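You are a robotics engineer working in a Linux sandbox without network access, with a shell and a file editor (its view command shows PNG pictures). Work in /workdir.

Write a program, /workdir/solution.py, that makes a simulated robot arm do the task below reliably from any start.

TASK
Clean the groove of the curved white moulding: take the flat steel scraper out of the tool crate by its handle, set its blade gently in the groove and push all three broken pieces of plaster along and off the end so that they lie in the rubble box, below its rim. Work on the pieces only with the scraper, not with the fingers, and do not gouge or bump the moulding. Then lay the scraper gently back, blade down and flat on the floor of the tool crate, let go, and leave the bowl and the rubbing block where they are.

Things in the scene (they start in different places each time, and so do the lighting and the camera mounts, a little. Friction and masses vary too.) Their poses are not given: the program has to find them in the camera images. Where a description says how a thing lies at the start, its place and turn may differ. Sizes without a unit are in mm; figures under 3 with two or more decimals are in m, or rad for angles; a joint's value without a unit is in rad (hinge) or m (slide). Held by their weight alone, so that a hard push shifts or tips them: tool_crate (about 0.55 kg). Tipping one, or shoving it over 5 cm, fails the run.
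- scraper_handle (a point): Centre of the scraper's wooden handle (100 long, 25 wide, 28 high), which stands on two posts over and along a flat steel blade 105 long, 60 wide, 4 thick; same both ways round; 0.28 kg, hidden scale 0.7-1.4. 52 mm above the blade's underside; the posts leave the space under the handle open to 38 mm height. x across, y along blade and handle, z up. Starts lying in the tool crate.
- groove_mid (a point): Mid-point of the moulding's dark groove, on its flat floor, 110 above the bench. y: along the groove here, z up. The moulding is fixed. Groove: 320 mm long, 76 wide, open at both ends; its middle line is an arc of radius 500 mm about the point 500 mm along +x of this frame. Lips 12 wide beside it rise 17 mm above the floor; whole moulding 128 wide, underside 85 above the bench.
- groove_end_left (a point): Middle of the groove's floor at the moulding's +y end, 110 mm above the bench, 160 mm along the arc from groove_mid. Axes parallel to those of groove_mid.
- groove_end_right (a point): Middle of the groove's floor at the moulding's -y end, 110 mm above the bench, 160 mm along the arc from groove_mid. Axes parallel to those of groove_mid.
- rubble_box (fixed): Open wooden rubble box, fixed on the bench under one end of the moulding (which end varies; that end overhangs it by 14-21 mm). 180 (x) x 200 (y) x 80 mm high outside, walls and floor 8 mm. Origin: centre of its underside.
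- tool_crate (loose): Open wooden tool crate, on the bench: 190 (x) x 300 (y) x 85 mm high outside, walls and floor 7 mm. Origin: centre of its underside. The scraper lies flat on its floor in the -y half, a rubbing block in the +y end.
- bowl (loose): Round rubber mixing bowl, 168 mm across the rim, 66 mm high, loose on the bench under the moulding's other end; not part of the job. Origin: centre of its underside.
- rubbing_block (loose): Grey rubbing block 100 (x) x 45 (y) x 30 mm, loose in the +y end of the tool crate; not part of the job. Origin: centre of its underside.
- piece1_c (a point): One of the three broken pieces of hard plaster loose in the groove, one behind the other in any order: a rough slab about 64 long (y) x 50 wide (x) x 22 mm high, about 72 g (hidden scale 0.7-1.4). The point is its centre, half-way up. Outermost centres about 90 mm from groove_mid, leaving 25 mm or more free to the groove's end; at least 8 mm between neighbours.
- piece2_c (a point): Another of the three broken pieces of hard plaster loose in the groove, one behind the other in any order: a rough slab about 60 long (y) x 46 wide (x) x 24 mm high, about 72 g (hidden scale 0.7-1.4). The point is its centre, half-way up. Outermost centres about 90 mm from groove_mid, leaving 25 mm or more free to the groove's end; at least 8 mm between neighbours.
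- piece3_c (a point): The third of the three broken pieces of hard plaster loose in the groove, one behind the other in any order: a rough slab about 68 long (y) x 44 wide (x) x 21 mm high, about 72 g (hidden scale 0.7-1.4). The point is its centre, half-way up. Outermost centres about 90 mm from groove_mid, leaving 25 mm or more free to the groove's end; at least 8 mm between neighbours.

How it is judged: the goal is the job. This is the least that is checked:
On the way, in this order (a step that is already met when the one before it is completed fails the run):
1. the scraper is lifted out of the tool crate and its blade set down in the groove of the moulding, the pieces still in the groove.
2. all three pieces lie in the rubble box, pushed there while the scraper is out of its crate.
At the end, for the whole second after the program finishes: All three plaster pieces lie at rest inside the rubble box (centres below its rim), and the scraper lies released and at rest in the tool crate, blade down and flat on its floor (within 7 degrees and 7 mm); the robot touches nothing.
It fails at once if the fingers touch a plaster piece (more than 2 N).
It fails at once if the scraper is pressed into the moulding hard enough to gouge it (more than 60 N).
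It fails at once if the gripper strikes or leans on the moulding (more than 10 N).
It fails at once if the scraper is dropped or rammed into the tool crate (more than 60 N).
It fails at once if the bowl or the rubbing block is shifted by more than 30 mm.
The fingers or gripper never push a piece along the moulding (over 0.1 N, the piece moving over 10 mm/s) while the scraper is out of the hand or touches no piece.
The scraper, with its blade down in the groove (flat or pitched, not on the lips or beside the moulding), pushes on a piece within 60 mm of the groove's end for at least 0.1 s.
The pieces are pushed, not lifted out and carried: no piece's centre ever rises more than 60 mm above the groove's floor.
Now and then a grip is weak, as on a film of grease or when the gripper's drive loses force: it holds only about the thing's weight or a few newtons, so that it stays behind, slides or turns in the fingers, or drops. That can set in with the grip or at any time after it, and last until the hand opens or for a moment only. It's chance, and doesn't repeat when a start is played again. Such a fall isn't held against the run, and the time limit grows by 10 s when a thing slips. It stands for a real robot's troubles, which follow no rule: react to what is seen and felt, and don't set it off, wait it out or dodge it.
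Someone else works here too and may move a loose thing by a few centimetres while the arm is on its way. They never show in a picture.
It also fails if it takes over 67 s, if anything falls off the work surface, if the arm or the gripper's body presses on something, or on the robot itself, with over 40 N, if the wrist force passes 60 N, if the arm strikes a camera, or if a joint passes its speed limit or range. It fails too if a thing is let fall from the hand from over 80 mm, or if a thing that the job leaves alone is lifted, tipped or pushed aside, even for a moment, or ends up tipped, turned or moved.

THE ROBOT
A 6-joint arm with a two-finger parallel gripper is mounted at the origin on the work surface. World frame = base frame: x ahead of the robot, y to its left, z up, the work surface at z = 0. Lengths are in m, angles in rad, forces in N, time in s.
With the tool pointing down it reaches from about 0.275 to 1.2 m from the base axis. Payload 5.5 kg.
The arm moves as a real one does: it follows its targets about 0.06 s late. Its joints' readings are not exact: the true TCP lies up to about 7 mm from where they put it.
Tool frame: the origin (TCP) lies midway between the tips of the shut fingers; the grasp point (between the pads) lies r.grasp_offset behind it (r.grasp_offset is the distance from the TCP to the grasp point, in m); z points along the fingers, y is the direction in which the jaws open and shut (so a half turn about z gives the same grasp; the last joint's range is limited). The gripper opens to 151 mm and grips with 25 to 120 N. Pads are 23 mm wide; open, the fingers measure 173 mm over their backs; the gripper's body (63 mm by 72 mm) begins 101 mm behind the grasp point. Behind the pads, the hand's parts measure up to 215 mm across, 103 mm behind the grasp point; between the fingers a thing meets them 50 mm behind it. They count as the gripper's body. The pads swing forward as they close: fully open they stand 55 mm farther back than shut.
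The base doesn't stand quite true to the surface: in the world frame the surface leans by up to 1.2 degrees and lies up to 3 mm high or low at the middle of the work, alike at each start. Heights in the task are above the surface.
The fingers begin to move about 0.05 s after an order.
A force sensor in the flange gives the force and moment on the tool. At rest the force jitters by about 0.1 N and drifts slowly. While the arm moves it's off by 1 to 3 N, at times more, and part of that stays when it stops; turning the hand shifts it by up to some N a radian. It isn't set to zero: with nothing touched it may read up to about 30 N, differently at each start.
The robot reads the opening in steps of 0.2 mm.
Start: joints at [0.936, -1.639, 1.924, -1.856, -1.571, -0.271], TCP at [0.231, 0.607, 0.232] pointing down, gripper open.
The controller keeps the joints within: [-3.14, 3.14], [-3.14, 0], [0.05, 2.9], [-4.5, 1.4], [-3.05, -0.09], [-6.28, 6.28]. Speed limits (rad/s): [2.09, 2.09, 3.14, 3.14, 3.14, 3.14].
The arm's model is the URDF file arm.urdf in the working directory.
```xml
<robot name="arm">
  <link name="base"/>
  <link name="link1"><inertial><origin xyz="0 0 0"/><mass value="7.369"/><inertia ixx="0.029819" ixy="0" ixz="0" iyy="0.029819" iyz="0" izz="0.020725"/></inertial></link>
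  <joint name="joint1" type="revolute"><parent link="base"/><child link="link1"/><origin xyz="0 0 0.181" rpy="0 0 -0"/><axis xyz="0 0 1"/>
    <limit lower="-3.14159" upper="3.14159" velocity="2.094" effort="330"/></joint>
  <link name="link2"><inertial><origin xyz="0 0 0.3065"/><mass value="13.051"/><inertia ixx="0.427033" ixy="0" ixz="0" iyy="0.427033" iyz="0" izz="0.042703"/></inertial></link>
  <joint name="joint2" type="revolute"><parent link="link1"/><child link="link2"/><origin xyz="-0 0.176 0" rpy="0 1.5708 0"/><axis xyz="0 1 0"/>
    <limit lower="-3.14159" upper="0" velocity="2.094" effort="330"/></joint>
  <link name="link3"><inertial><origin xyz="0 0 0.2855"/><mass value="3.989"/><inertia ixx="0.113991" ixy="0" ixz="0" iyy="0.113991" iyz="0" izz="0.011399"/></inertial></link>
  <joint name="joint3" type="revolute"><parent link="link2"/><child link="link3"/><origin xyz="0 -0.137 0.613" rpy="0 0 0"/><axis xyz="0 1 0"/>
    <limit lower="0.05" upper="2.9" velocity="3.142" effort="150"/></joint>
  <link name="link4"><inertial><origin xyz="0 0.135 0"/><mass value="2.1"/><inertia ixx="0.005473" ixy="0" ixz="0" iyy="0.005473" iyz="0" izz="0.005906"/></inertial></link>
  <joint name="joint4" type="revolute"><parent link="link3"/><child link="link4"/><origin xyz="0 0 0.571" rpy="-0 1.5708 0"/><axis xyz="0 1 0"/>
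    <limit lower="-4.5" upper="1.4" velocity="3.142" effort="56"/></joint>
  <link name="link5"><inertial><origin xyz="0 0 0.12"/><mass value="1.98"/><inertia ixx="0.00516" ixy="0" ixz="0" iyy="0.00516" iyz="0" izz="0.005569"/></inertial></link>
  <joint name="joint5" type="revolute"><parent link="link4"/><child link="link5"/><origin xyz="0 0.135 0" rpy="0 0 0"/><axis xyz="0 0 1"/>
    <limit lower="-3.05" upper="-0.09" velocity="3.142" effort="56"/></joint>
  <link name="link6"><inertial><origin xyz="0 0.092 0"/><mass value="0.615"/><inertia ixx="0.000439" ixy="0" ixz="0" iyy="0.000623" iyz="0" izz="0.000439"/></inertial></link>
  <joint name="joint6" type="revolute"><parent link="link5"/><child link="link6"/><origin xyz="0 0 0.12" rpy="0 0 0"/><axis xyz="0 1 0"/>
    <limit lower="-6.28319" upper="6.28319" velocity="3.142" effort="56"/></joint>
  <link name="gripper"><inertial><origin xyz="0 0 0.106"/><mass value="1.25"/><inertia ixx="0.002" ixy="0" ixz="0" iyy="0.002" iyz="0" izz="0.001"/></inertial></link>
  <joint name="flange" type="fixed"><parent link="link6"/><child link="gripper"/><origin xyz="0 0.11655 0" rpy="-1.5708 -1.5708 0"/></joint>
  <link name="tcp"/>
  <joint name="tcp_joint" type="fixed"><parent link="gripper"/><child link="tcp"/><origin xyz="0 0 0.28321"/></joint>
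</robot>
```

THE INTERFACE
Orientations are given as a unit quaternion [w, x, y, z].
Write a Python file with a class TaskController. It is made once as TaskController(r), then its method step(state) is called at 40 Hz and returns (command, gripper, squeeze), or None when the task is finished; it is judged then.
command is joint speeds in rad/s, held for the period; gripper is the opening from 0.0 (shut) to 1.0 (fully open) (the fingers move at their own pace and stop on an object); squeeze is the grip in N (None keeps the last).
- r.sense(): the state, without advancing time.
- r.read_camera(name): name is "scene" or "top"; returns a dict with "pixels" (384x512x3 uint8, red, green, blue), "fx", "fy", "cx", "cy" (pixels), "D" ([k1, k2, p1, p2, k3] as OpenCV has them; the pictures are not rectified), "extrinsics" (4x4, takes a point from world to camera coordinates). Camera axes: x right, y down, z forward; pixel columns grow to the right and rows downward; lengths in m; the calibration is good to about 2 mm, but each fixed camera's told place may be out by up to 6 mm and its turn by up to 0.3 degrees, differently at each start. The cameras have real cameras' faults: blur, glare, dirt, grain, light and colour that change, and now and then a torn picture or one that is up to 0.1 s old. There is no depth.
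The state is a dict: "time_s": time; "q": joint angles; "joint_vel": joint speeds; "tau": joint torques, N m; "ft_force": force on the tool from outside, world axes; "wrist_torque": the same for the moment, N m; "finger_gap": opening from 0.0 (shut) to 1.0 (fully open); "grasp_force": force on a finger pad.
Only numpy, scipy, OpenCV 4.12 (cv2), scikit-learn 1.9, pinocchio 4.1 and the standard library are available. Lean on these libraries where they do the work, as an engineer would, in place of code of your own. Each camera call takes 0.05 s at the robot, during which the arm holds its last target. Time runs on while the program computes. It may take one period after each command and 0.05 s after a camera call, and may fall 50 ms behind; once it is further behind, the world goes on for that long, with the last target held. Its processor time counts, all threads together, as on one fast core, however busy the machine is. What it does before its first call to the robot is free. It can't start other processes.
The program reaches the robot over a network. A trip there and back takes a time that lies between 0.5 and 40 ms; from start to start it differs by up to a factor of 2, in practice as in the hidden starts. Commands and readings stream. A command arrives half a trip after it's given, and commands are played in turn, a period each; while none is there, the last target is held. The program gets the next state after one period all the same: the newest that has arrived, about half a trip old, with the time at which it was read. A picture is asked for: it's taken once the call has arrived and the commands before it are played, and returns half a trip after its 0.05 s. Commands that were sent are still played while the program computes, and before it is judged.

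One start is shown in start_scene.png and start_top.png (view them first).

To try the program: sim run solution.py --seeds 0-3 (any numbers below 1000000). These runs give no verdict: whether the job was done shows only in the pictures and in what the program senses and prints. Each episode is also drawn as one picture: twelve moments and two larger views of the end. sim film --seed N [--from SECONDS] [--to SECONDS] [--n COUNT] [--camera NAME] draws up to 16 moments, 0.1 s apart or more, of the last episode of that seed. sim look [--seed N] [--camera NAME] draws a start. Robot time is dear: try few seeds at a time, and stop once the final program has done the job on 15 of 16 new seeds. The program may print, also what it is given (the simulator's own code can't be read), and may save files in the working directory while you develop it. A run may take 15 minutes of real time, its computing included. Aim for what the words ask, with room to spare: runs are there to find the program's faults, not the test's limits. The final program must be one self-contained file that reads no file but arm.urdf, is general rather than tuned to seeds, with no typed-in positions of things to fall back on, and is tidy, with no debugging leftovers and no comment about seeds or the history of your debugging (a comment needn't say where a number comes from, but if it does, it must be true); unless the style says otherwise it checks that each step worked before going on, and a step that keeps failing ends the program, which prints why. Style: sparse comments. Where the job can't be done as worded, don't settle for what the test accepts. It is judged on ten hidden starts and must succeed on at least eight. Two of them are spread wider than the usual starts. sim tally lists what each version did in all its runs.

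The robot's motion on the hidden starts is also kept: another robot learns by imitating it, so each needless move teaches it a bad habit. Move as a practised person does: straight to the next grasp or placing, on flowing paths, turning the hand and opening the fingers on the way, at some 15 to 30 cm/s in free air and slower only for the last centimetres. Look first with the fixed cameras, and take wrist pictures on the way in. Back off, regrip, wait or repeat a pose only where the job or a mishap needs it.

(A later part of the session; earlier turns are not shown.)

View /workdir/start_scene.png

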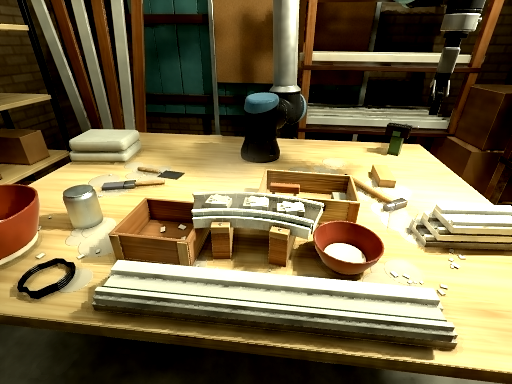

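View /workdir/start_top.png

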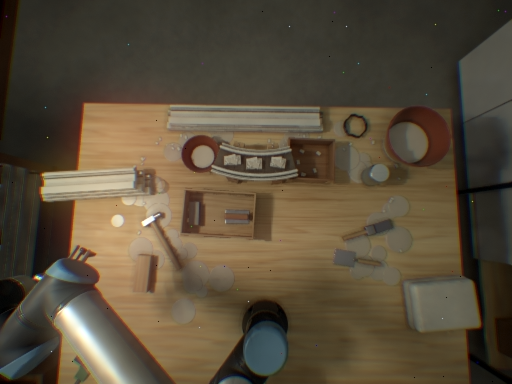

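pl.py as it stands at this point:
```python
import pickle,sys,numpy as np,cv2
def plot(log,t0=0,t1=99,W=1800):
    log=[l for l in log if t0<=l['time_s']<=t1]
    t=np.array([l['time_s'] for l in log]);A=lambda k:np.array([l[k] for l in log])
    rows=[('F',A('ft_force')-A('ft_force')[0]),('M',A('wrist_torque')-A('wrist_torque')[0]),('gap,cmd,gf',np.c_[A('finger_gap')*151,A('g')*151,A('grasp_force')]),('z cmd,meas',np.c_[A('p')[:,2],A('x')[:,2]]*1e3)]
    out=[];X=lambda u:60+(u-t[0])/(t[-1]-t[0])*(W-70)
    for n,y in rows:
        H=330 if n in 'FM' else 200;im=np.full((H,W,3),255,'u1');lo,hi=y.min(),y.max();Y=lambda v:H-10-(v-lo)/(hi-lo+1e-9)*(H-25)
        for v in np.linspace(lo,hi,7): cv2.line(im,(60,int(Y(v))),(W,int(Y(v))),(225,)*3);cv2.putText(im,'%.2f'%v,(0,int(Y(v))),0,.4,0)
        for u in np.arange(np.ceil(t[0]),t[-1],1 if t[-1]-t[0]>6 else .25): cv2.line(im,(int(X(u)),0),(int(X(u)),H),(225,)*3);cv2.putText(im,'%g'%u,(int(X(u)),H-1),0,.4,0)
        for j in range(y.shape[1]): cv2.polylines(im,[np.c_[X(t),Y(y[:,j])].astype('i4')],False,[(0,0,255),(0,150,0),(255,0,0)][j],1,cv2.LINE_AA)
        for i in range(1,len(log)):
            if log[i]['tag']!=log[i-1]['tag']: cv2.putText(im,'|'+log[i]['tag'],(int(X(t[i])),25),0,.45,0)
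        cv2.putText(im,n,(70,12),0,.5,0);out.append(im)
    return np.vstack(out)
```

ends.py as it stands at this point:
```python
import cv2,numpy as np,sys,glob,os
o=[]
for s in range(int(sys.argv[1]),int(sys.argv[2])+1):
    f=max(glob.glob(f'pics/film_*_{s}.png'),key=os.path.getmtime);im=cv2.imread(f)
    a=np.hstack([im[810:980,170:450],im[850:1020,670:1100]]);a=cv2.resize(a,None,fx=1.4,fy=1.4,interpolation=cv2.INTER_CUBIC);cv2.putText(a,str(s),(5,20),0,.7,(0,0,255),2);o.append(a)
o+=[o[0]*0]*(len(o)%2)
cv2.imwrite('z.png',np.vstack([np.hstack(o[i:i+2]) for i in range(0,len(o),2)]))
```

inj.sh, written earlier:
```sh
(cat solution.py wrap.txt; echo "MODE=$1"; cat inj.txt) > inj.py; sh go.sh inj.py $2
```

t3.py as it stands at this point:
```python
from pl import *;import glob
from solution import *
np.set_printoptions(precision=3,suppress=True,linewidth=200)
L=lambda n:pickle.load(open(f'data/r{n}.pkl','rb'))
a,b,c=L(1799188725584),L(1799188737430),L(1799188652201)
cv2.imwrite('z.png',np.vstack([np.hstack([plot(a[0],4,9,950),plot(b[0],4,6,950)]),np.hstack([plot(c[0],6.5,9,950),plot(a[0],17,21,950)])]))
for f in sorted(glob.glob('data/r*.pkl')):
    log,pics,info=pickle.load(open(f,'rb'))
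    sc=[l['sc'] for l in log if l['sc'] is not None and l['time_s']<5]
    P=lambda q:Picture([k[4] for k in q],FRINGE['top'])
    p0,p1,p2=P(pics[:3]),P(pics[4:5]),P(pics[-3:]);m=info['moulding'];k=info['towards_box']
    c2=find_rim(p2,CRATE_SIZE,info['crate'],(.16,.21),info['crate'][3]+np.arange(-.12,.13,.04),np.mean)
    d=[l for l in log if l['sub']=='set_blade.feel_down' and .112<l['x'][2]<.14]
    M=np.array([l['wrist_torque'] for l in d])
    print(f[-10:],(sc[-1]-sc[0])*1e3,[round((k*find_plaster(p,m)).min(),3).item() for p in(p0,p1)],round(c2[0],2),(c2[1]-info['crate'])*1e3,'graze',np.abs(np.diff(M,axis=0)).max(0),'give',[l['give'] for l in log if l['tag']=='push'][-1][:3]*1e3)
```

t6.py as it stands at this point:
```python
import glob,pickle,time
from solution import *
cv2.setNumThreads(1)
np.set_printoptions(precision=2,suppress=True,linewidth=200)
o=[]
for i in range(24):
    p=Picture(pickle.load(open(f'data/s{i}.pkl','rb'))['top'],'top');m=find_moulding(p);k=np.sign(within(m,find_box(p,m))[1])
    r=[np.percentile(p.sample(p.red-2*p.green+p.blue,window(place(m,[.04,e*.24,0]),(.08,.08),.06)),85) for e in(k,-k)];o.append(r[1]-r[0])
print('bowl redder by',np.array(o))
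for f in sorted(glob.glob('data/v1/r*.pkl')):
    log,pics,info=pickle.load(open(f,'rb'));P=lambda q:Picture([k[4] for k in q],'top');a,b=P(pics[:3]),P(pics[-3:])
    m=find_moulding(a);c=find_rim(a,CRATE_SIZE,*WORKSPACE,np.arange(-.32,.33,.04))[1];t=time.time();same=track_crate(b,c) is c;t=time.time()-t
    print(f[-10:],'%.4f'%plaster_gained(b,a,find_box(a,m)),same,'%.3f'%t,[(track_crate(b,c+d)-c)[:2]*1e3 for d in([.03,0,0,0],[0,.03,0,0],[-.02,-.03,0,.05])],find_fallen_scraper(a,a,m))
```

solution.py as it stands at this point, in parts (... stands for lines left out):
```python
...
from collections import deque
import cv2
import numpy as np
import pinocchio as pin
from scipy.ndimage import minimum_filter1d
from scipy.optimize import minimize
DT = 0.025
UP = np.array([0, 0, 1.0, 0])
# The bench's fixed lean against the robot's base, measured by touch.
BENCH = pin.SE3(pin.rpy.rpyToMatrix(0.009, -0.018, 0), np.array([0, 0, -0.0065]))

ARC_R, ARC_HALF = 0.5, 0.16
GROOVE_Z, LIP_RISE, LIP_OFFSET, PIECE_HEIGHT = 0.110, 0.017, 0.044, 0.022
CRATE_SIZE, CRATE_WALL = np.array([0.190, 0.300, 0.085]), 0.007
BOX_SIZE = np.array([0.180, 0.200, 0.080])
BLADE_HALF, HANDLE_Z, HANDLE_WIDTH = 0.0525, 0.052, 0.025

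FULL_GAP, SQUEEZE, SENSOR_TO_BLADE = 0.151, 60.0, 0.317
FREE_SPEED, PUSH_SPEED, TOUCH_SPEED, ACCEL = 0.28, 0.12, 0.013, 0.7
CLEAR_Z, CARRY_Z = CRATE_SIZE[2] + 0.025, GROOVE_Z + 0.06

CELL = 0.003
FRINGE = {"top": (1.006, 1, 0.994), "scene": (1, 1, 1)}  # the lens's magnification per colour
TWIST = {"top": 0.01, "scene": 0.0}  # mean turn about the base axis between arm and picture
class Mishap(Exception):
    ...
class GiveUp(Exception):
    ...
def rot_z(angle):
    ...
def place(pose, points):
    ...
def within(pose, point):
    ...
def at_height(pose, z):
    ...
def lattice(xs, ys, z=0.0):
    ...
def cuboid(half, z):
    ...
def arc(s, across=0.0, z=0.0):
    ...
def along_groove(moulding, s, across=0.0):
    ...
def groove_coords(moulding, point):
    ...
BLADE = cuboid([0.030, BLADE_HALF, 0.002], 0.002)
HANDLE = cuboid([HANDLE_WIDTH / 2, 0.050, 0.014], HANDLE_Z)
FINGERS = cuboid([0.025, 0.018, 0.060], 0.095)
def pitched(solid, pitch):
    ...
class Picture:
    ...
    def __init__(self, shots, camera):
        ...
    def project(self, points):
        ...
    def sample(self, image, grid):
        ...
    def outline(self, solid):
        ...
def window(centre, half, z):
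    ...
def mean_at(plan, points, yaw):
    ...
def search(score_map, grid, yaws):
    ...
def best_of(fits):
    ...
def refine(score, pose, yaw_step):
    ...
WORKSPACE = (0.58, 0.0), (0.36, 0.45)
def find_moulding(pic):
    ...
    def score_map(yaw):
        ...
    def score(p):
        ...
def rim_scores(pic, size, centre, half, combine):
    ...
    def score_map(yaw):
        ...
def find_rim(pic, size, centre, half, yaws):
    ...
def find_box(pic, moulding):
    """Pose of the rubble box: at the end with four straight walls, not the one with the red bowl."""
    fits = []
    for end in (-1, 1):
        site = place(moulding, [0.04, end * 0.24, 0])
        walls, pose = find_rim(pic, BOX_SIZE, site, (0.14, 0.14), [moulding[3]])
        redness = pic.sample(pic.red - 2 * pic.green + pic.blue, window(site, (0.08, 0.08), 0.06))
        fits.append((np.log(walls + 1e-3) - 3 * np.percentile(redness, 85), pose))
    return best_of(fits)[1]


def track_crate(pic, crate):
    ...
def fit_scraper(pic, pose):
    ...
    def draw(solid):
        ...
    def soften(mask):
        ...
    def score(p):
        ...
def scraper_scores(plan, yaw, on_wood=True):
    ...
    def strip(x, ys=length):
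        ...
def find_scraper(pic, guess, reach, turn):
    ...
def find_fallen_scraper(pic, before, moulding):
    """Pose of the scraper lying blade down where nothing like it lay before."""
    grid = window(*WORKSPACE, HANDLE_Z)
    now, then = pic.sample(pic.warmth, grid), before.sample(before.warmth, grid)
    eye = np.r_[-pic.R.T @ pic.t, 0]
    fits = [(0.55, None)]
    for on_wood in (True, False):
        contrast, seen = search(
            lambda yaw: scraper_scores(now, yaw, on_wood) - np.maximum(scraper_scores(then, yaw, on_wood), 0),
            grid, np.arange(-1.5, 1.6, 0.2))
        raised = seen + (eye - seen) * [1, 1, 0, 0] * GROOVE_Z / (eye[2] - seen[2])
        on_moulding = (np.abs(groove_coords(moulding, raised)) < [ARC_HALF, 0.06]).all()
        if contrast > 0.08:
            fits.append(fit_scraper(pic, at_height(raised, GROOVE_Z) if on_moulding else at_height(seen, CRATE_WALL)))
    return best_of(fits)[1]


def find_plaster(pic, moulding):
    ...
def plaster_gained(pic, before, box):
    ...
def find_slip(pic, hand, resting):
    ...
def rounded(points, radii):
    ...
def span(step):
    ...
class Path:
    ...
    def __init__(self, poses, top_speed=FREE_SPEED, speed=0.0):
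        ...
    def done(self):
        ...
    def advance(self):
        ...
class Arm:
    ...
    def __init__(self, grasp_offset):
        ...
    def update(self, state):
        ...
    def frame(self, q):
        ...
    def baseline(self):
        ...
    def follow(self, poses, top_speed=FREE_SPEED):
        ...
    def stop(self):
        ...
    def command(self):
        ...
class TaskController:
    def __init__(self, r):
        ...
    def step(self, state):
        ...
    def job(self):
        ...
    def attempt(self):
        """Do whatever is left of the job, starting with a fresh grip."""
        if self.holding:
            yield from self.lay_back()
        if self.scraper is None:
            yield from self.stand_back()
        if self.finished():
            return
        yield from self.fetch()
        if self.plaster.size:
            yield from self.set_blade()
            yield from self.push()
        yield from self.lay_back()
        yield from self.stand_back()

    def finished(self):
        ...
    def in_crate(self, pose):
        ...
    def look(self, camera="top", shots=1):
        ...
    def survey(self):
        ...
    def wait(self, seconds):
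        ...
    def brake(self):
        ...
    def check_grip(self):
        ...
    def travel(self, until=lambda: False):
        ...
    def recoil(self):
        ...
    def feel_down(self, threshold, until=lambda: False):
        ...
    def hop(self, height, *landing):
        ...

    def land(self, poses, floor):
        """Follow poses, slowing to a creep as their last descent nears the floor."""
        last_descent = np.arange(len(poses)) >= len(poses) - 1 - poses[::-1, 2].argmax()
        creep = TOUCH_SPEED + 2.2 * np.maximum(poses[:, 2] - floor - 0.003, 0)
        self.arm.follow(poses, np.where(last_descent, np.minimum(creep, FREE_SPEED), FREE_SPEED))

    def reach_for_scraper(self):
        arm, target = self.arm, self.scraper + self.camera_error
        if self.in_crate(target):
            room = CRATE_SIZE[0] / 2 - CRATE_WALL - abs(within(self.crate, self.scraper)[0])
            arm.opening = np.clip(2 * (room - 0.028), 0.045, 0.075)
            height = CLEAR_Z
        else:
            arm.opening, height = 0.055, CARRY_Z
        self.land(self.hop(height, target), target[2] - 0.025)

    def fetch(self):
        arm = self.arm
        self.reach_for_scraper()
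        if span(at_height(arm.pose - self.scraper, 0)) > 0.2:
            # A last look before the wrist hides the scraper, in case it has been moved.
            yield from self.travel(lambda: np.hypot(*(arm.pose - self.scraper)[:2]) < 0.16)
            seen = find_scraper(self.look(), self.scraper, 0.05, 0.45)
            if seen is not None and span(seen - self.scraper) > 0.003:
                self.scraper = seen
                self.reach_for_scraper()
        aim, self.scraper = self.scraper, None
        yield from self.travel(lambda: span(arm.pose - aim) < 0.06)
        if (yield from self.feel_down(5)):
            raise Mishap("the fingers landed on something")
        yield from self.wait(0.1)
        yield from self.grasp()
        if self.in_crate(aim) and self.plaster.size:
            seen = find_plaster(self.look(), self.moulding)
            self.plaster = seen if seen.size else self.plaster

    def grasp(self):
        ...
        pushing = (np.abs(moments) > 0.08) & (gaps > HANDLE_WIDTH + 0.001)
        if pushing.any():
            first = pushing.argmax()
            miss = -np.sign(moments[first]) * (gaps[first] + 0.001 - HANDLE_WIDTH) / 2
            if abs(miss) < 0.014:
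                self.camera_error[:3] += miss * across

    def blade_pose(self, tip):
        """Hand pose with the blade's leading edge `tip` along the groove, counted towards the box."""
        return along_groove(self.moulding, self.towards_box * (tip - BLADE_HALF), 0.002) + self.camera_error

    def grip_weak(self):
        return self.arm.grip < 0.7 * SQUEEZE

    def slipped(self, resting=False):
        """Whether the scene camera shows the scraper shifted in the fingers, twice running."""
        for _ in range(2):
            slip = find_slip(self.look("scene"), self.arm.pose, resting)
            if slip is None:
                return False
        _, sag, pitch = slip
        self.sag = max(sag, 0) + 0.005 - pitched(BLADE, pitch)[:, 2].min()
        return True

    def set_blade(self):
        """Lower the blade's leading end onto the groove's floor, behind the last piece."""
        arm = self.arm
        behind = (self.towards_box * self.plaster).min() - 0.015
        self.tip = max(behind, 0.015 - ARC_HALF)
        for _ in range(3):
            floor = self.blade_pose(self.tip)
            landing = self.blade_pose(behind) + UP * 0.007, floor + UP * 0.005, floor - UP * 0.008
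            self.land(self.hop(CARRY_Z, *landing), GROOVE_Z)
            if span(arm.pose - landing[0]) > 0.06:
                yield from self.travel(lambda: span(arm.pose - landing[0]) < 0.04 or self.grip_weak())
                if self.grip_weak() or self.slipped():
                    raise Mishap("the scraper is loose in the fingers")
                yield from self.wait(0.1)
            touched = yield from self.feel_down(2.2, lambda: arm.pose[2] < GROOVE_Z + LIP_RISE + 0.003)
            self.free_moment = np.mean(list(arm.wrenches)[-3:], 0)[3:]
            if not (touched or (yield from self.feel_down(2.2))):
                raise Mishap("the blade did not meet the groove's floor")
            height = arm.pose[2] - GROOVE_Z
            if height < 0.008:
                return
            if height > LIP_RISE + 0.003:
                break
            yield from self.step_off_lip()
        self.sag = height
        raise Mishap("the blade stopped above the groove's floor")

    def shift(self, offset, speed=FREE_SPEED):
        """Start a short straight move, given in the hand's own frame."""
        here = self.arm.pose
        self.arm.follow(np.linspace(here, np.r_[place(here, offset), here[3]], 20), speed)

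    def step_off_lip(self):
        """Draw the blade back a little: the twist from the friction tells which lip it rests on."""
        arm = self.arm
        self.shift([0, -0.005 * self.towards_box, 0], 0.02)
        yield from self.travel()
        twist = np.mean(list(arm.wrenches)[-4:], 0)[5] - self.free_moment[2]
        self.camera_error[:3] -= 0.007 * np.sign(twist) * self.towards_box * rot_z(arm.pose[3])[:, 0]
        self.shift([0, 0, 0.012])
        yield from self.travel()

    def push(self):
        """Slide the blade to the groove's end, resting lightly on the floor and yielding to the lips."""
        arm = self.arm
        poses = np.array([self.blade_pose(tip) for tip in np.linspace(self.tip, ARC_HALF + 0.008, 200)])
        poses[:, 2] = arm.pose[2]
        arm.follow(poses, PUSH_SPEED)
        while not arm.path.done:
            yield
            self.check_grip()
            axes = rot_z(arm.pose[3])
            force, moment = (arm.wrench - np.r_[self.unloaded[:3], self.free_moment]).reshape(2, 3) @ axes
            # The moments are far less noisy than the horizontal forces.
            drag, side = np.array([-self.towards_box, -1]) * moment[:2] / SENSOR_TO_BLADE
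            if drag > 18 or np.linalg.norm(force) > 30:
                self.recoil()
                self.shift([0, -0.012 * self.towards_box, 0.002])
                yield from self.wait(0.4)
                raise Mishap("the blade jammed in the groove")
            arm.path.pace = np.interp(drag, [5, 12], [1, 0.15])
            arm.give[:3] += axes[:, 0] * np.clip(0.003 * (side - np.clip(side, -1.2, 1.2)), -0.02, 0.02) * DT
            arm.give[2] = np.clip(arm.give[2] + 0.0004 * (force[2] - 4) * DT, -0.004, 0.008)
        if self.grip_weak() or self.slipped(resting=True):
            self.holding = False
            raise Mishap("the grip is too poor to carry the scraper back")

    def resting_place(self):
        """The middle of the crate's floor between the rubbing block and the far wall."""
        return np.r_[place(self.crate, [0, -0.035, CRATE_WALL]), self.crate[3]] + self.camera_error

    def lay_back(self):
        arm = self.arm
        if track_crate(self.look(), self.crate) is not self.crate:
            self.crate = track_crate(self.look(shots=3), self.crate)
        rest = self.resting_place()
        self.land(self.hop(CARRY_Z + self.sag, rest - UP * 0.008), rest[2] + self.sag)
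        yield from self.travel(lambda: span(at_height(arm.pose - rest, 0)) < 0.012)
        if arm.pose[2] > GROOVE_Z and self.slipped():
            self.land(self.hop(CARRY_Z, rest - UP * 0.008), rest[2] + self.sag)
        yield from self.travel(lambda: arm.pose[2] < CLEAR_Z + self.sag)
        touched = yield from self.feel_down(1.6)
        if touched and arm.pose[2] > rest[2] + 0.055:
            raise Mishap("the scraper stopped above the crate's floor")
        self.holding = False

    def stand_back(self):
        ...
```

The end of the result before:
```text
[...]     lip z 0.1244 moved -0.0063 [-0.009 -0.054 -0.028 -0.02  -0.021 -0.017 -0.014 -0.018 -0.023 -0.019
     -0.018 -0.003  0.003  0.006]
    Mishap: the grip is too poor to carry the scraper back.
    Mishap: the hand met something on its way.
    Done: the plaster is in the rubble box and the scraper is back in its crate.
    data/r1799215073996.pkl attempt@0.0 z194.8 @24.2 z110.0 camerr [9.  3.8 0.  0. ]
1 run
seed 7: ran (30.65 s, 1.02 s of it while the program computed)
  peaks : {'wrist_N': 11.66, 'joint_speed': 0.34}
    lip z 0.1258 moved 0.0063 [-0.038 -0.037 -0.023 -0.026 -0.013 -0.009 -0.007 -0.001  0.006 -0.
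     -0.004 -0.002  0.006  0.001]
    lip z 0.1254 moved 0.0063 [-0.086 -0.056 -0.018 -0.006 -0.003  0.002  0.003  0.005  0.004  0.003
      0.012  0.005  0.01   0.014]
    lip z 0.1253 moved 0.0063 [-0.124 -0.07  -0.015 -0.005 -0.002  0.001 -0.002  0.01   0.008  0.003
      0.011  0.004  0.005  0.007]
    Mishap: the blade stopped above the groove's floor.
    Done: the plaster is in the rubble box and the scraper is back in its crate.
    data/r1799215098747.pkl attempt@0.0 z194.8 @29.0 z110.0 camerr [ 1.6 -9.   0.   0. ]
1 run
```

```bash
cd /workdir; sed -i "s/t='.'.join(n\[1:\])/t='.'.join(k for k in n[1:] if k!='attempt')/" wrap.txt; cat > t7.py <<'E'
from pl import *
from solution import *
np.set_printoptions(precision=3,suppress=True,linewidth=200)
L=lambda n:pickle.load(open(f'data/r{n}.pkl','rb'))
a,b=L(1799215073996),L(1799215098747)
for r in(a,b):
  for l in r[0]: l['tag']=(l['sub'].split('.')+[''])[1]
for q in a[1]: print(q[0],round(q[1],2),q[2],q[3],(find_slip(Picture([q[4]],'scene'),q[2],True),find_slip(Picture([q[4]],'scene'),q[2],False)) if q[3]=='scene' else '')
print([l['sc'] for l in a[0] if l['sc'] is not None][::25])
for l in [l for l in b[0] if 7.2<l['time_s']<11.5][::4]: print(round(l['time_s'],2),l['sub'][-12:],np.array(groove_coords(b[2]['moulding'],l['x']))*1e3,round(l['x'][2]*1e3,1),l['ft_force'][2].round(1))
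sc=[q for q in a[1] if q[3]=='scene'][1];tp=[q for q in a[1] if q[3]=='top' and q[1]>11][0]
top=np.hstack([cv2.resize(q[4]['pixels'][70:270,100:417,::-1],(950,600),interpolation=cv2.INTER_CUBIC) for q in(sc,tp)])
cv2.imwrite('z.png',np.vstack([top,plot(a[0],7,22,1900)]))
o=[]
for i in range(24):
    p=Picture(pickle.load(open(f'data/s{i}.pkl','rb'))['top'],'top');m=find_moulding(p);k=np.sign(within(m,find_box(p,m))[1]);R,G,B=np.exp(p.channels)
    r=[np.percentile(p.sample((R-2*G+B)/(R+G+B+150),window(place(m,[.04,e*.24,0]),(.08,.08),.06)),90) for e in(k,-k)];o.append(r[1]-r[0])
print(np.array(o))
E
python3 t7.py
```

View /workdir/z.png

```text
 0.0 [ 0.236  0.61   0.195 -0.364] top 
 0.0 [ 0.236  0.61   0.195 -0.364] top 
 0.0 [ 0.236  0.61   0.195 -0.364] top 
attempt.fetch.travel 2.68 [ 0.381  0.187  0.132 -0.225] top 
attempt.fetch.grasp 4.58 [ 0.433  0.036  0.007 -0.176] top 
attempt.set_blade.set_blade.travel 6.63 [ 0.692  0.179  0.157 -0.442] scene (None, None)
attempt.stand_back.travel 14.36 [0.43  0.29  0.17  0.161] top 
attempt.stand_back.travel 14.36 [0.43  0.29  0.17  0.161] top 
attempt.stand_back.travel 14.36 [0.43  0.29  0.17  0.161] top 
attempt.fetch.travel 17.57 [0.575 0.026 0.17  0.178] top 
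attempt.fetch.grasp 19.37 [ 0.651 -0.113  0.11   0.188] top 
attempt.lay_back.travel 19.44 [ 0.651 -0.113  0.111  0.188] top 
attempt.lay_back.travel 20.97 [0.447 0.053 0.146 0.007] scene (None, None)
attempt.stand_back.travel 24.2 [ 0.43   0.219  0.11  -0.   ] top 
attempt.stand_back.travel 24.2 [ 0.43   0.219  0.11  -0.   ] top 
attempt.stand_back.travel 24.2 [ 0.43   0.219  0.11  -0.   ] top 
[array([ 0.433,  0.036,  0.007, -0.176]), array([ 0.433,  0.036,  0.007, -0.176]), array([ 0.433,  0.036,  0.007, -0.176]), array([ 0.647, -0.116,  0.11 ,  0.188]), array([ 0.647, -0.116,  0.11 ,  0.188]), array([ 0.647, -0.116,  0.11 ,  0.188])]
7.22 f_lip.travel [183.218  -7.955] 125.2 6.8
7.32 f_lip.travel [184.681  -7.99 ] 125.9 2.1
7.42 f_lip.travel [186.626  -8.225] 125.6 -0.6
7.52 f_lip.travel [187.579  -8.447] 126.2 -2.0
7.62 f_lip.travel [187.519  -8.548] 132.2 -0.6
7.72 f_lip.travel [187.777  -8.007] 137.4 -0.0
7.82 de.feel_down [187.267  -7.502] 137.8 -1.3
7.92 de.feel_down [184.584  -3.651] 137.3 0.5
8.02 de.feel_down [183.045  -1.255] 132.9 0.2
8.12 de.feel_down [182.656  -1.121] 127.5 -0.9
8.22 f_lip.travel [183.258  -0.903] 125.0 7.9
8.32 f_lip.travel [184.659  -0.85 ] 125.7 2.3
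8.42 f_lip.travel [186.618  -1.135] 125.4 -0.9
8.52 f_lip.travel [187.574  -1.388] 125.9 -2.0
8.62 f_lip.travel [187.511  -1.474] 131.9 -0.2
8.72 f_lip.travel [187.775  -0.936] 137.1 -0.5
8.82 de.feel_down [187.251  -0.445] 137.4 -1.2
8.92 de.feel_down [184.514   3.397] 137.0 0.1
9.02 de.feel_down [182.977   5.75 ] 132.6 -0.3
9.12 de.feel_down [182.597   5.885] 127.3 -1.5
9.22 f_lip.travel [183.241   6.152] 124.9 8.7
9.32 f_lip.travel [184.659   6.225] 125.6 2.7
9.42 f_lip.travel [186.635   5.902] 125.2 -1.1
9.52 f_lip.travel [187.608   5.657] 125.7 -1.9
9.62 f_lip.travel [187.549   5.557] 131.7 -0.3
9.72 f_lip.travel [187.816   6.11 ] 136.9 -0.1
9.88 _back.travel [187.613   5.714] 137.7 -2.2
9.97 _back.travel [187.481   5.495] 143.4 -3.2
10.07 _back.travel [187.454   5.46 ] 156.6 -3.6
10.18 _back.travel [185.367   4.262] 173.1 0.2
10.28 _back.travel [178.107  -1.06 ] 182.7 -0.1
10.38 _back.travel [165.105 -11.449] 185.4 0.1
10.47 _back.travel [147.399 -27.051] 185.2 -2.1
10.57 _back.travel [128.557 -45.403] 185.1 1.3
10.68 _back.travel [110.925 -64.452] 185.1 0.3
10.78 _back.travel [ 94.487 -84.115] 185.1 -0.3
10.88 _back.travel [  79.132 -104.354] 185.1 -0.9
10.97 _back.travel [  64.793 -125.122] 185.2 -2.1
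11.07 _back.travel [  51.39  -146.376] 185.1 -0.9
11.18 _back.travel [  39.291 -167.037] 182.4 1.0
11.28 _back.travel [  30.678 -182.939] 172.8 2.0
11.43 _back.travel [  25.125 -193.522] 156.2 4.4
[0.069 0.091 0.059 0.042 0.038 0.063 0.083 0.031 0.065 0.076 0.071 0.048 0.067 0.04  0.074 0.042 0.08  0.079 0.083 0.083 0.091 0.077 0.062 0.117]
```

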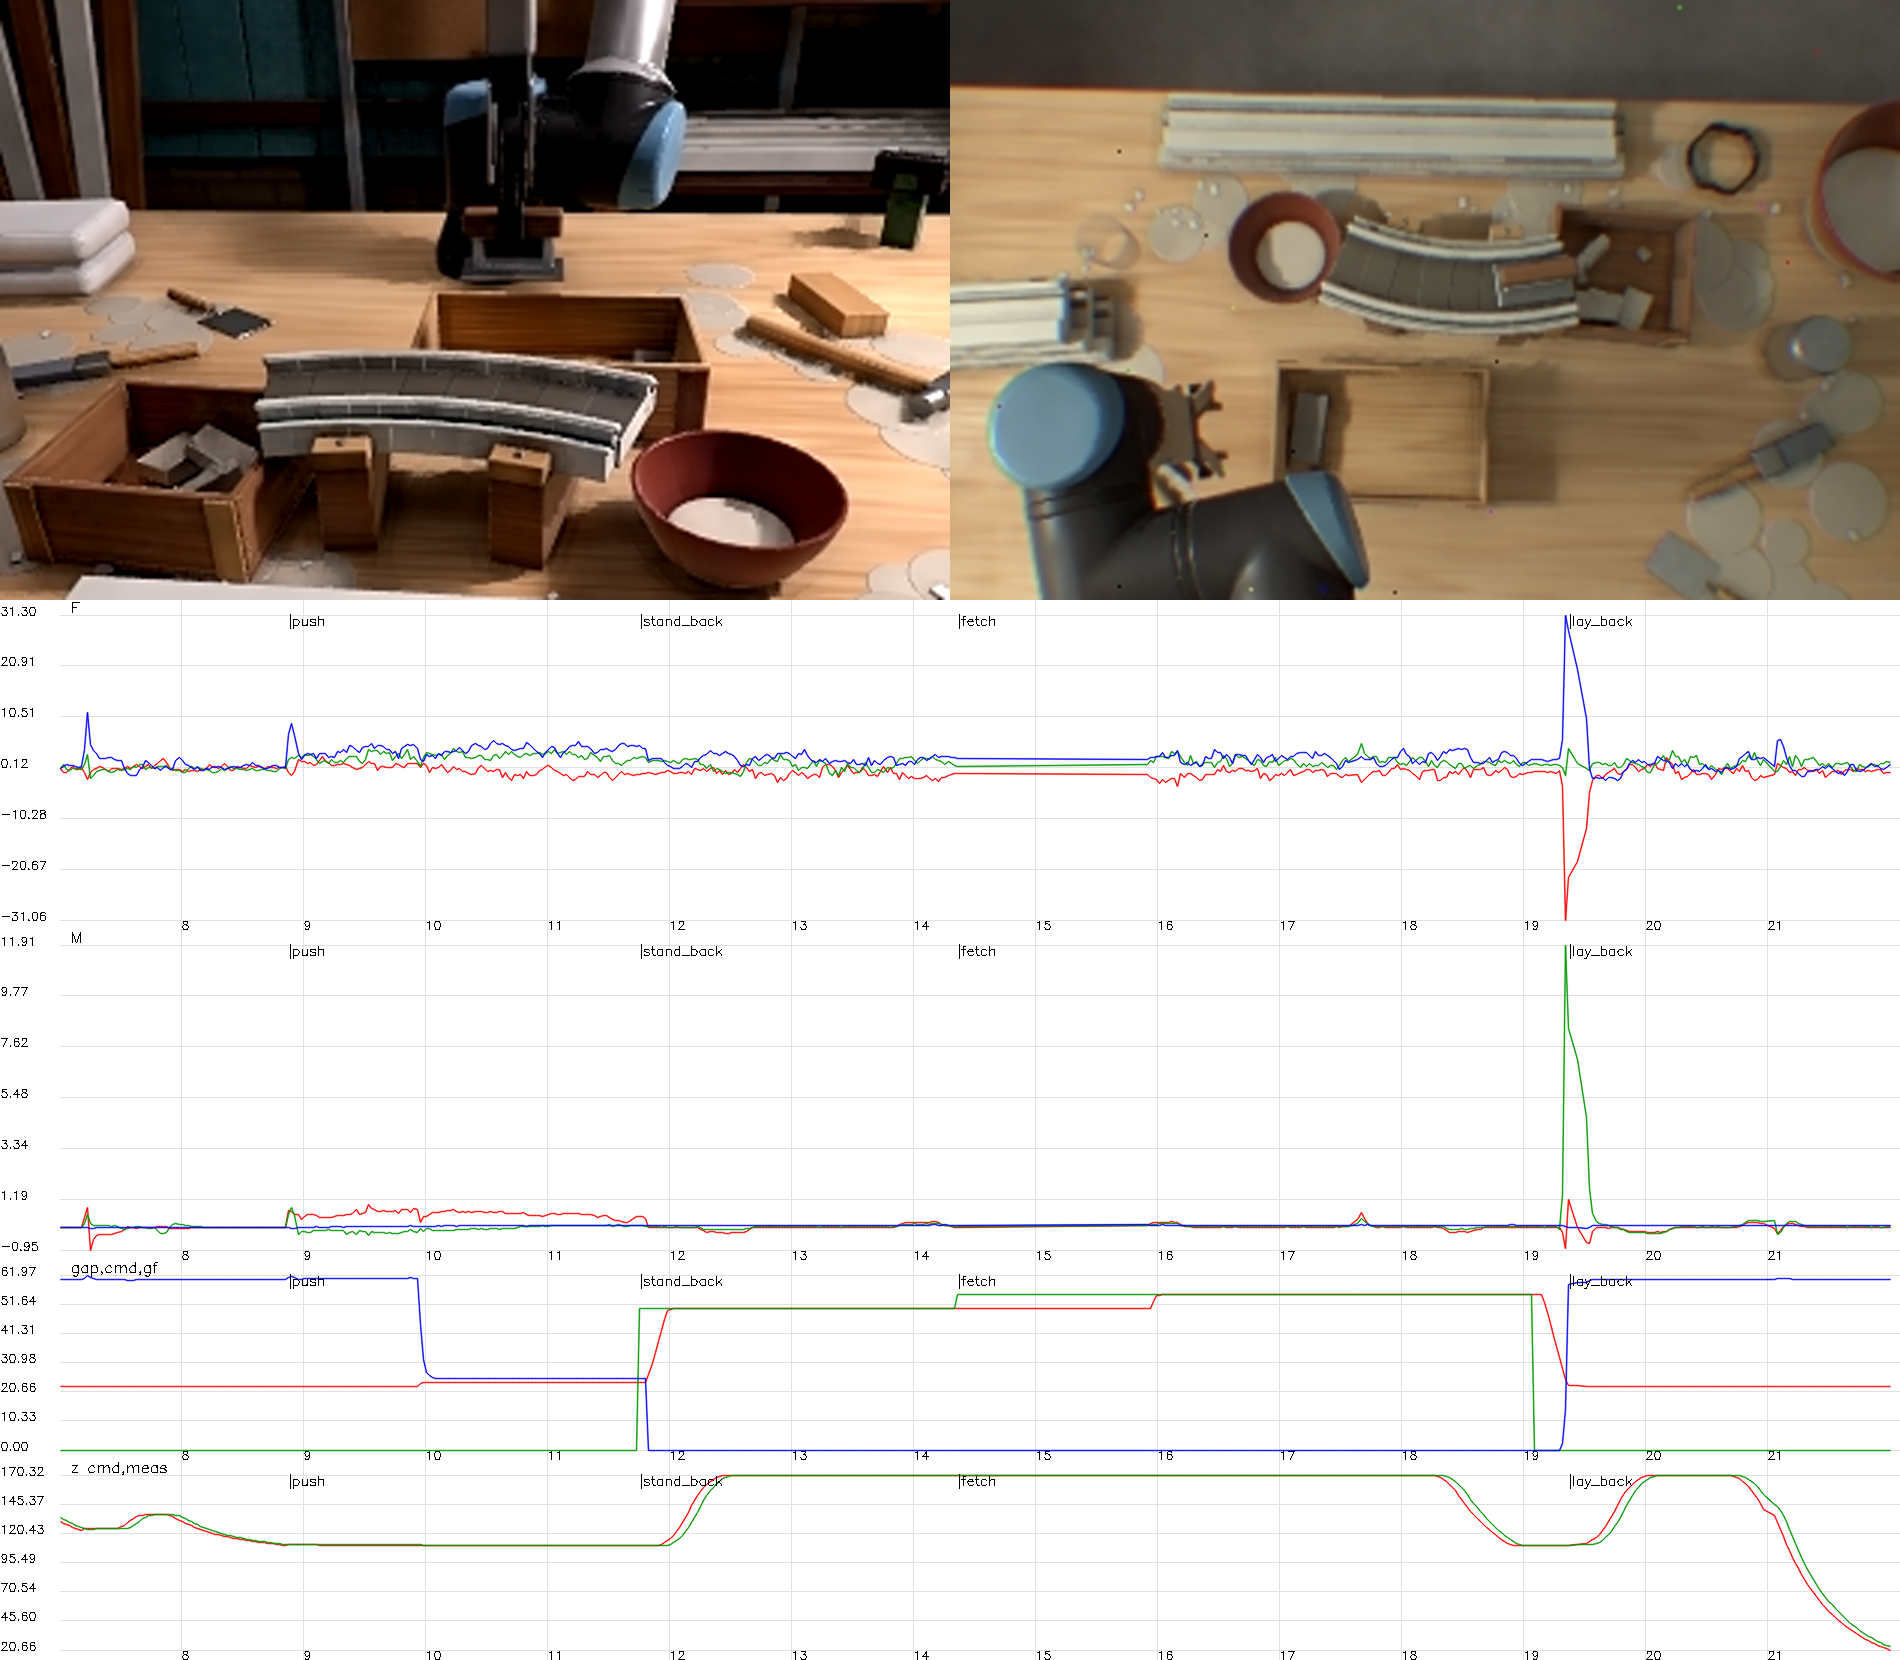

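```bash
cd /workdir; cat > ed.py <<'E'
s=open('solution.py').read()
def rep(a,b):
    global s
    assert s.count(a)==1,(s.count(a),a)
    s=s.replace(a,b)
def sec(a,b,new):
    global s
    i=s.index(a); j=s.index(b,i) if b else len(s)
    s=s[:i]+new+s[j:]
def save(): open('solution.py','w').write(s)
E
python3 - <<'E'
from ed import *
rep('''    fits = []
    for end in (-1, 1):''','''    red, green, blue = np.exp(pic.channels)
    redness = (red - 2 * green + blue) / (red + green + blue + 150)
    fits = []
    for end in (-1, 1):''')
sec("        redness = pic.sample(","    return best_of(fits)[1]",'''        bowl = np.percentile(pic.sample(redness, window(site, (0.08, 0.08), 0.06)), 90)
        fits.append((np.log(walls + 1e-3) - 25 * bowl, pose))
''')
sec("    def reach_for_scraper(","    def fetch(",'''    def reach_for_scraper(self):
        arm, target = self.arm, self.scraper
        arm.opening, height = 0.055, CARRY_Z
        s, across = groove_coords(self.moulding, target)
        if self.in_crate(target):
            room = CRATE_SIZE[0] / 2 - CRATE_WALL - abs(within(self.crate, target)[0])
            arm.opening, height = np.clip(2 * (room - 0.028), 0.045, 0.075), CLEAR_Z
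        elif target[2] == GROOVE_Z and abs(across) < 0.016:
            # Closing anywhere but over the middle line could press the blade against a lip.
            target = along_groove(self.moulding, s, BLADE_INSET)
        self.land(self.hop(height, target + self.camera_error), target[2] - 0.025)

''')
rep("BLADE_HALF, HANDLE_Z, HANDLE_WIDTH = 0.0525, 0.052, 0.025\n","BLADE_HALF, HANDLE_Z, HANDLE_WIDTH = 0.0525, 0.052, 0.025\nBLADE_INSET = 0.002  # centres the straight blade between the curved lips\n")
rep("(tip - BLADE_HALF), 0.002)","(tip - BLADE_HALF), BLADE_INSET)")
sec("        yield from self.grasp()\n","    def blade_pose(",'''        miss = yield from self.grasp()
        if self.in_crate(aim) and self.plaster.size:
            if abs(miss) < 0.014:
                self.camera_error[:3] += miss * rot_z(aim[3])[:, 0]
            seen = find_plaster(self.look(), self.moulding)
            self.plaster = seen if seen.size else self.plaster

    def grasp(self):
        """Close on the handle; returns how far aside it lay, told by which finger met it first and when."""
        arm = self.arm
        arm.opening = 0.0
        along = rot_z(arm.pose[3])[:, 1]
        yield from self.wait(0.1)
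        free = np.mean(list(arm.wrenches)[-3:], 0)[3:]
        miss = 0.0
        for _ in range(round(0.9 / DT)):
            yield
            moment = (arm.wrench[3:] - free) @ along
            if not miss and abs(moment) > 0.08 and HANDLE_WIDTH + 0.001 < arm.gap < 0.068:
                miss = -np.sign(moment) * (arm.gap + 0.001 - HANDLE_WIDTH) / 2
            if arm.grip > 0.8 * SQUEEZE:
                break
        if self.grip_weak() or abs(arm.gap - HANDLE_WIDTH) > 0.006:
            raise Mishap("no firm grip on the handle")
        self.holding, self.sag = True, 0.0
        return miss

    def release(self):
        arm = self.arm
        self.holding = False
        arm.opening = max(0.05, arm.gap + 0.01 * (arm.grip > 1))
        for _ in range(round(0.6 / DT)):
            if arm.gap < 0.036 or arm.grip > 1:
                yield

''')
sec("    def slipped(","    def shift(",'''    def see_slip(self, resting=False):
        """The scraper's slide along the fingers if two pictures running show it shifted, else None."""
        for _ in range(2):
            slip = find_slip(self.look("scene"), self.arm.pose, resting)
            if slip is None:
                return None
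        slide, sag, pitch = slip
        self.sag = max(sag, 0) + 0.005 - pitched(BLADE, pitch)[:, 2].min()
        return slide

    def set_blade(self):
        """Lower the blade's leading end onto the groove's floor, behind the last piece."""
        arm = self.arm
        behind = (self.towards_box * self.plaster).min() - 0.021
        for _ in range(3):
            self.tip = max(behind, 0.015 - ARC_HALF)
            floor = self.blade_pose(self.tip)
            landing = self.blade_pose(behind) + UP * 0.009, floor + UP * 0.004, floor - UP * 0.008
            self.land(self.hop(CARRY_Z, *landing), GROOVE_Z)
            if span(arm.pose - landing[0]) > 0.06:
                yield from self.travel(lambda: span(arm.pose - landing[0]) < 0.04 or self.grip_weak())
                if self.grip_weak() or self.see_slip() is not None:
                    raise Mishap("the scraper is loose in the fingers")
                yield from self.wait(0.1)
            touched = yield from self.feel_down(2.2, lambda: arm.pose[2] < GROOVE_Z + LIP_RISE + 0.003)
            self.free_moment = np.mean(list(arm.wrenches)[-3:], 0)[3:]
            if not (touched or (yield from self.feel_down(2.2))):
                raise Mishap("the blade did not meet the groove's floor")
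            height = arm.pose[2] - GROOVE_Z
            if height < 0.008:
                return
            if touched:
                break
            yield from self.step_off()
            behind -= 0.005
        self.sag = height
        raise Mishap("the blade stopped above the groove's floor")

''')
sec("    def step_off_lip(","    def push(",'''    def step_off(self):
        """Draw the blade back off what it met. If that is a lip, the friction's twist tells which."""
        arm = self.arm
        self.shift([0, -0.005 * self.towards_box, -0.0005], 0.02)
        yield from self.travel()
        twist = np.median(list(arm.wrenches)[-6:], 0)[5] - self.free_moment[2]
        if abs(twist) > 0.012:
            self.camera_error[:3] -= 0.007 * np.sign(twist) * self.towards_box * rot_z(arm.pose[3])[:, 0]
        self.shift([0, 0, 0.014])
        yield from self.travel()

''')
sec("        if self.grip_weak() or self.slipped(resting=True):","    def resting_place(",'''
    def renew_poor_grip(self):
        """While the groove still bears the scraper, take it afresh if the grip has weakened or slid."""
        arm = self.arm
        slide = self.see_slip(resting=True)
        if slide is None and not self.grip_weak():
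            return
        print("Mishap: the grip gave way during the push.")
        yield from self.release()
        if slide is not None:
            s, across = groove_coords(self.moulding, arm.pose)
            arm.follow(np.linspace(arm.pose, along_groove(self.moulding, s + slide, across), 20))
            yield from self.travel()
        yield from self.grasp()

''')
rep("            yield from self.push()\n","            yield from self.push()\n            yield from self.renew_poor_grip()\n")
rep("GROOVE_Z and self.slipped():","GROOVE_Z and self.see_slip() is not None:")
save()
E
sed -i 's/step_off_lip/step_off/' inj.txt; mkdir -p data/i1; mv data/r*.pkl data/i1
sh inj.sh "('lip',-.012)" 7-7; sh inj.sh "('drop','push',1.0,.3)" 3-3; sh inj.sh "('drop','push',1.0,.8)" 4-4;  sh inj.sh "('drop','set_blade',.9,.25)" 5-5; sh inj.sh "('drop','set_blade',1.4,.25)" 6-6; sh inj.sh "('drop','lay_back',.9,.25)" 8-8; python3 ends.py 3 8
```

View /workdir/z.png

```text
seed 7: ran (18.27 s, 0.9 s of it while the program computed)
  peaks : {'wrist_N': 11.77, 'joint_speed': 0.34}
    lip z 0.1243 moved 0.0063 [-0.114 -0.037  0.019  0.025  0.024  0.029  0.036  0.043  0.037  0.035
      0.035  0.041  0.043 -0.001]
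    Done: the plaster is in the rubble box and the scraper is back in its crate.
    data/r1799217397872.pkl fetch@0.0 z194.8 set_blade@4.6 z7.4 push@8.9 z110.5 lay_back@11.8 z110.7 stand_back@15.2 z7.4 @16.7 z110.0 camerr [-5.7 -3.1  0.   0. ]
1 run
seed 3: ran (17.49 s, 0.92 s of it while the program computed)
  peaks : {'wrist_N': 13.55, 'joint_speed': 0.37}
    drop at [ 0.637 -0.135  0.11   0.102]
    Done: the plaster is in the rubble box and the scraper is back in its crate.
    data/r1799217416797.pkl fetch@0.0 z194.8 set_blade@5.1 z7.4 push@8.3 z110.3 lay_back@11.2 z111.5 stand_back@14.4 z8.8 @15.9 z110.0 camerr [0. 0. 0. 0.]
1 run
seed 4: ran (16.66 s, 3.69 s of it while the program computed)
  peaks : {'wrist_N': 13.31, 'joint_speed': 0.35}
    drop at [ 0.628 -0.043  0.11   0.151]
    Mishap: the scraper slipped out of the fingers.
    Giving up: the scraper is not to be seen lying blade down.
    data/r1799217436109.pkl fetch@0.0 z194.8 set_blade@4.7 z7.4 push@8.0 z110.3 brake@9.9 z109.8 stand_back@10.0 z109.8 @12.1 z170.0 camerr [ 2.3 -0.4  0.   0. ]
1 run
seed 5: ran (11.99 s, 3.6 s of it while the program computed)
  peaks : {'wrist_N': 10.86, 'joint_speed': 0.36}
    drop at [ 0.452 -0.035  0.167 -0.062]
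    Mishap: the scraper is loose in the fingers.
    Mishap: the scraper slipped out of the fingers.
    Giving up: the scraper is not to be seen lying blade down.
    data/r1799217453679.pkl fetch@0.0 z194.8 set_blade@4.8 z7.4 brake@5.7 z169.8 lay_back@5.9 z170.0 brake@6.1 z170.0 stand_back@6.2 z170.0 @7.5 z170.0 camerr [0. 0. 0. 0.]
1 run
seed 6: ran (33.93 s, 6.35 s of it while the program computed)
  peaks : {'wrist_N': 13.41, 'joint_speed': 0.38}
    drop at [ 0.571 -0.245  0.17   0.238]
    Mishap: the scraper is loose in the fingers.
    Mishap: the scraper slipped out of the fingers.
    Mishap: no firm grip on the handle.
    Mishap: no firm grip on the handle.
    Mishap: the fingers landed on something.
    Giving up: five tries have failed.
    data/r1799217495353.pkl fetch@0.0 z194.8 set_blade@5.2 z7.4 brake@6.7 z170.0 lay_back@6.8 z170.0 brake@7.0 z170.0 stand_back@7.1 z170.0 fetch@9.3 z170.0 stand_back@16.2 z7.0 fetch@19.4 z170.0 stand_back@24.8 z7.0 fetch@28.0 z170.0 @32.6 z20.6 camerr [0. 0. 0. 0.]
1 run
seed 8: ran (22.42 s, 3.42 s of it while the program computed)
  peaks : {'wrist_N': 14.26, 'joint_speed': 0.34}
    Mishap: the scraper slipped out of the fingers.
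    drop at [ 0.539  0.064  0.17  -0.106]
    Mishap: the scraper slipped out of the fingers.
    Giving up: the scraper is not to be seen lying blade down.
    data/r1799217533770.pkl fetch@0.0 z194.8 set_blade@4.7 z7.4 brake@5.0 z51.6 stand_back@5.2 z62.1 fetch@6.8 z110.0 set_blade@9.1 z7.4 push@12.5 z110.3 lay_back@15.4 z111.1 brake@16.8 z156.1 stand_back@16.9 z149.6 @18.2 z149.6 camerr [0. 0. 0. 0.]
1 run
```

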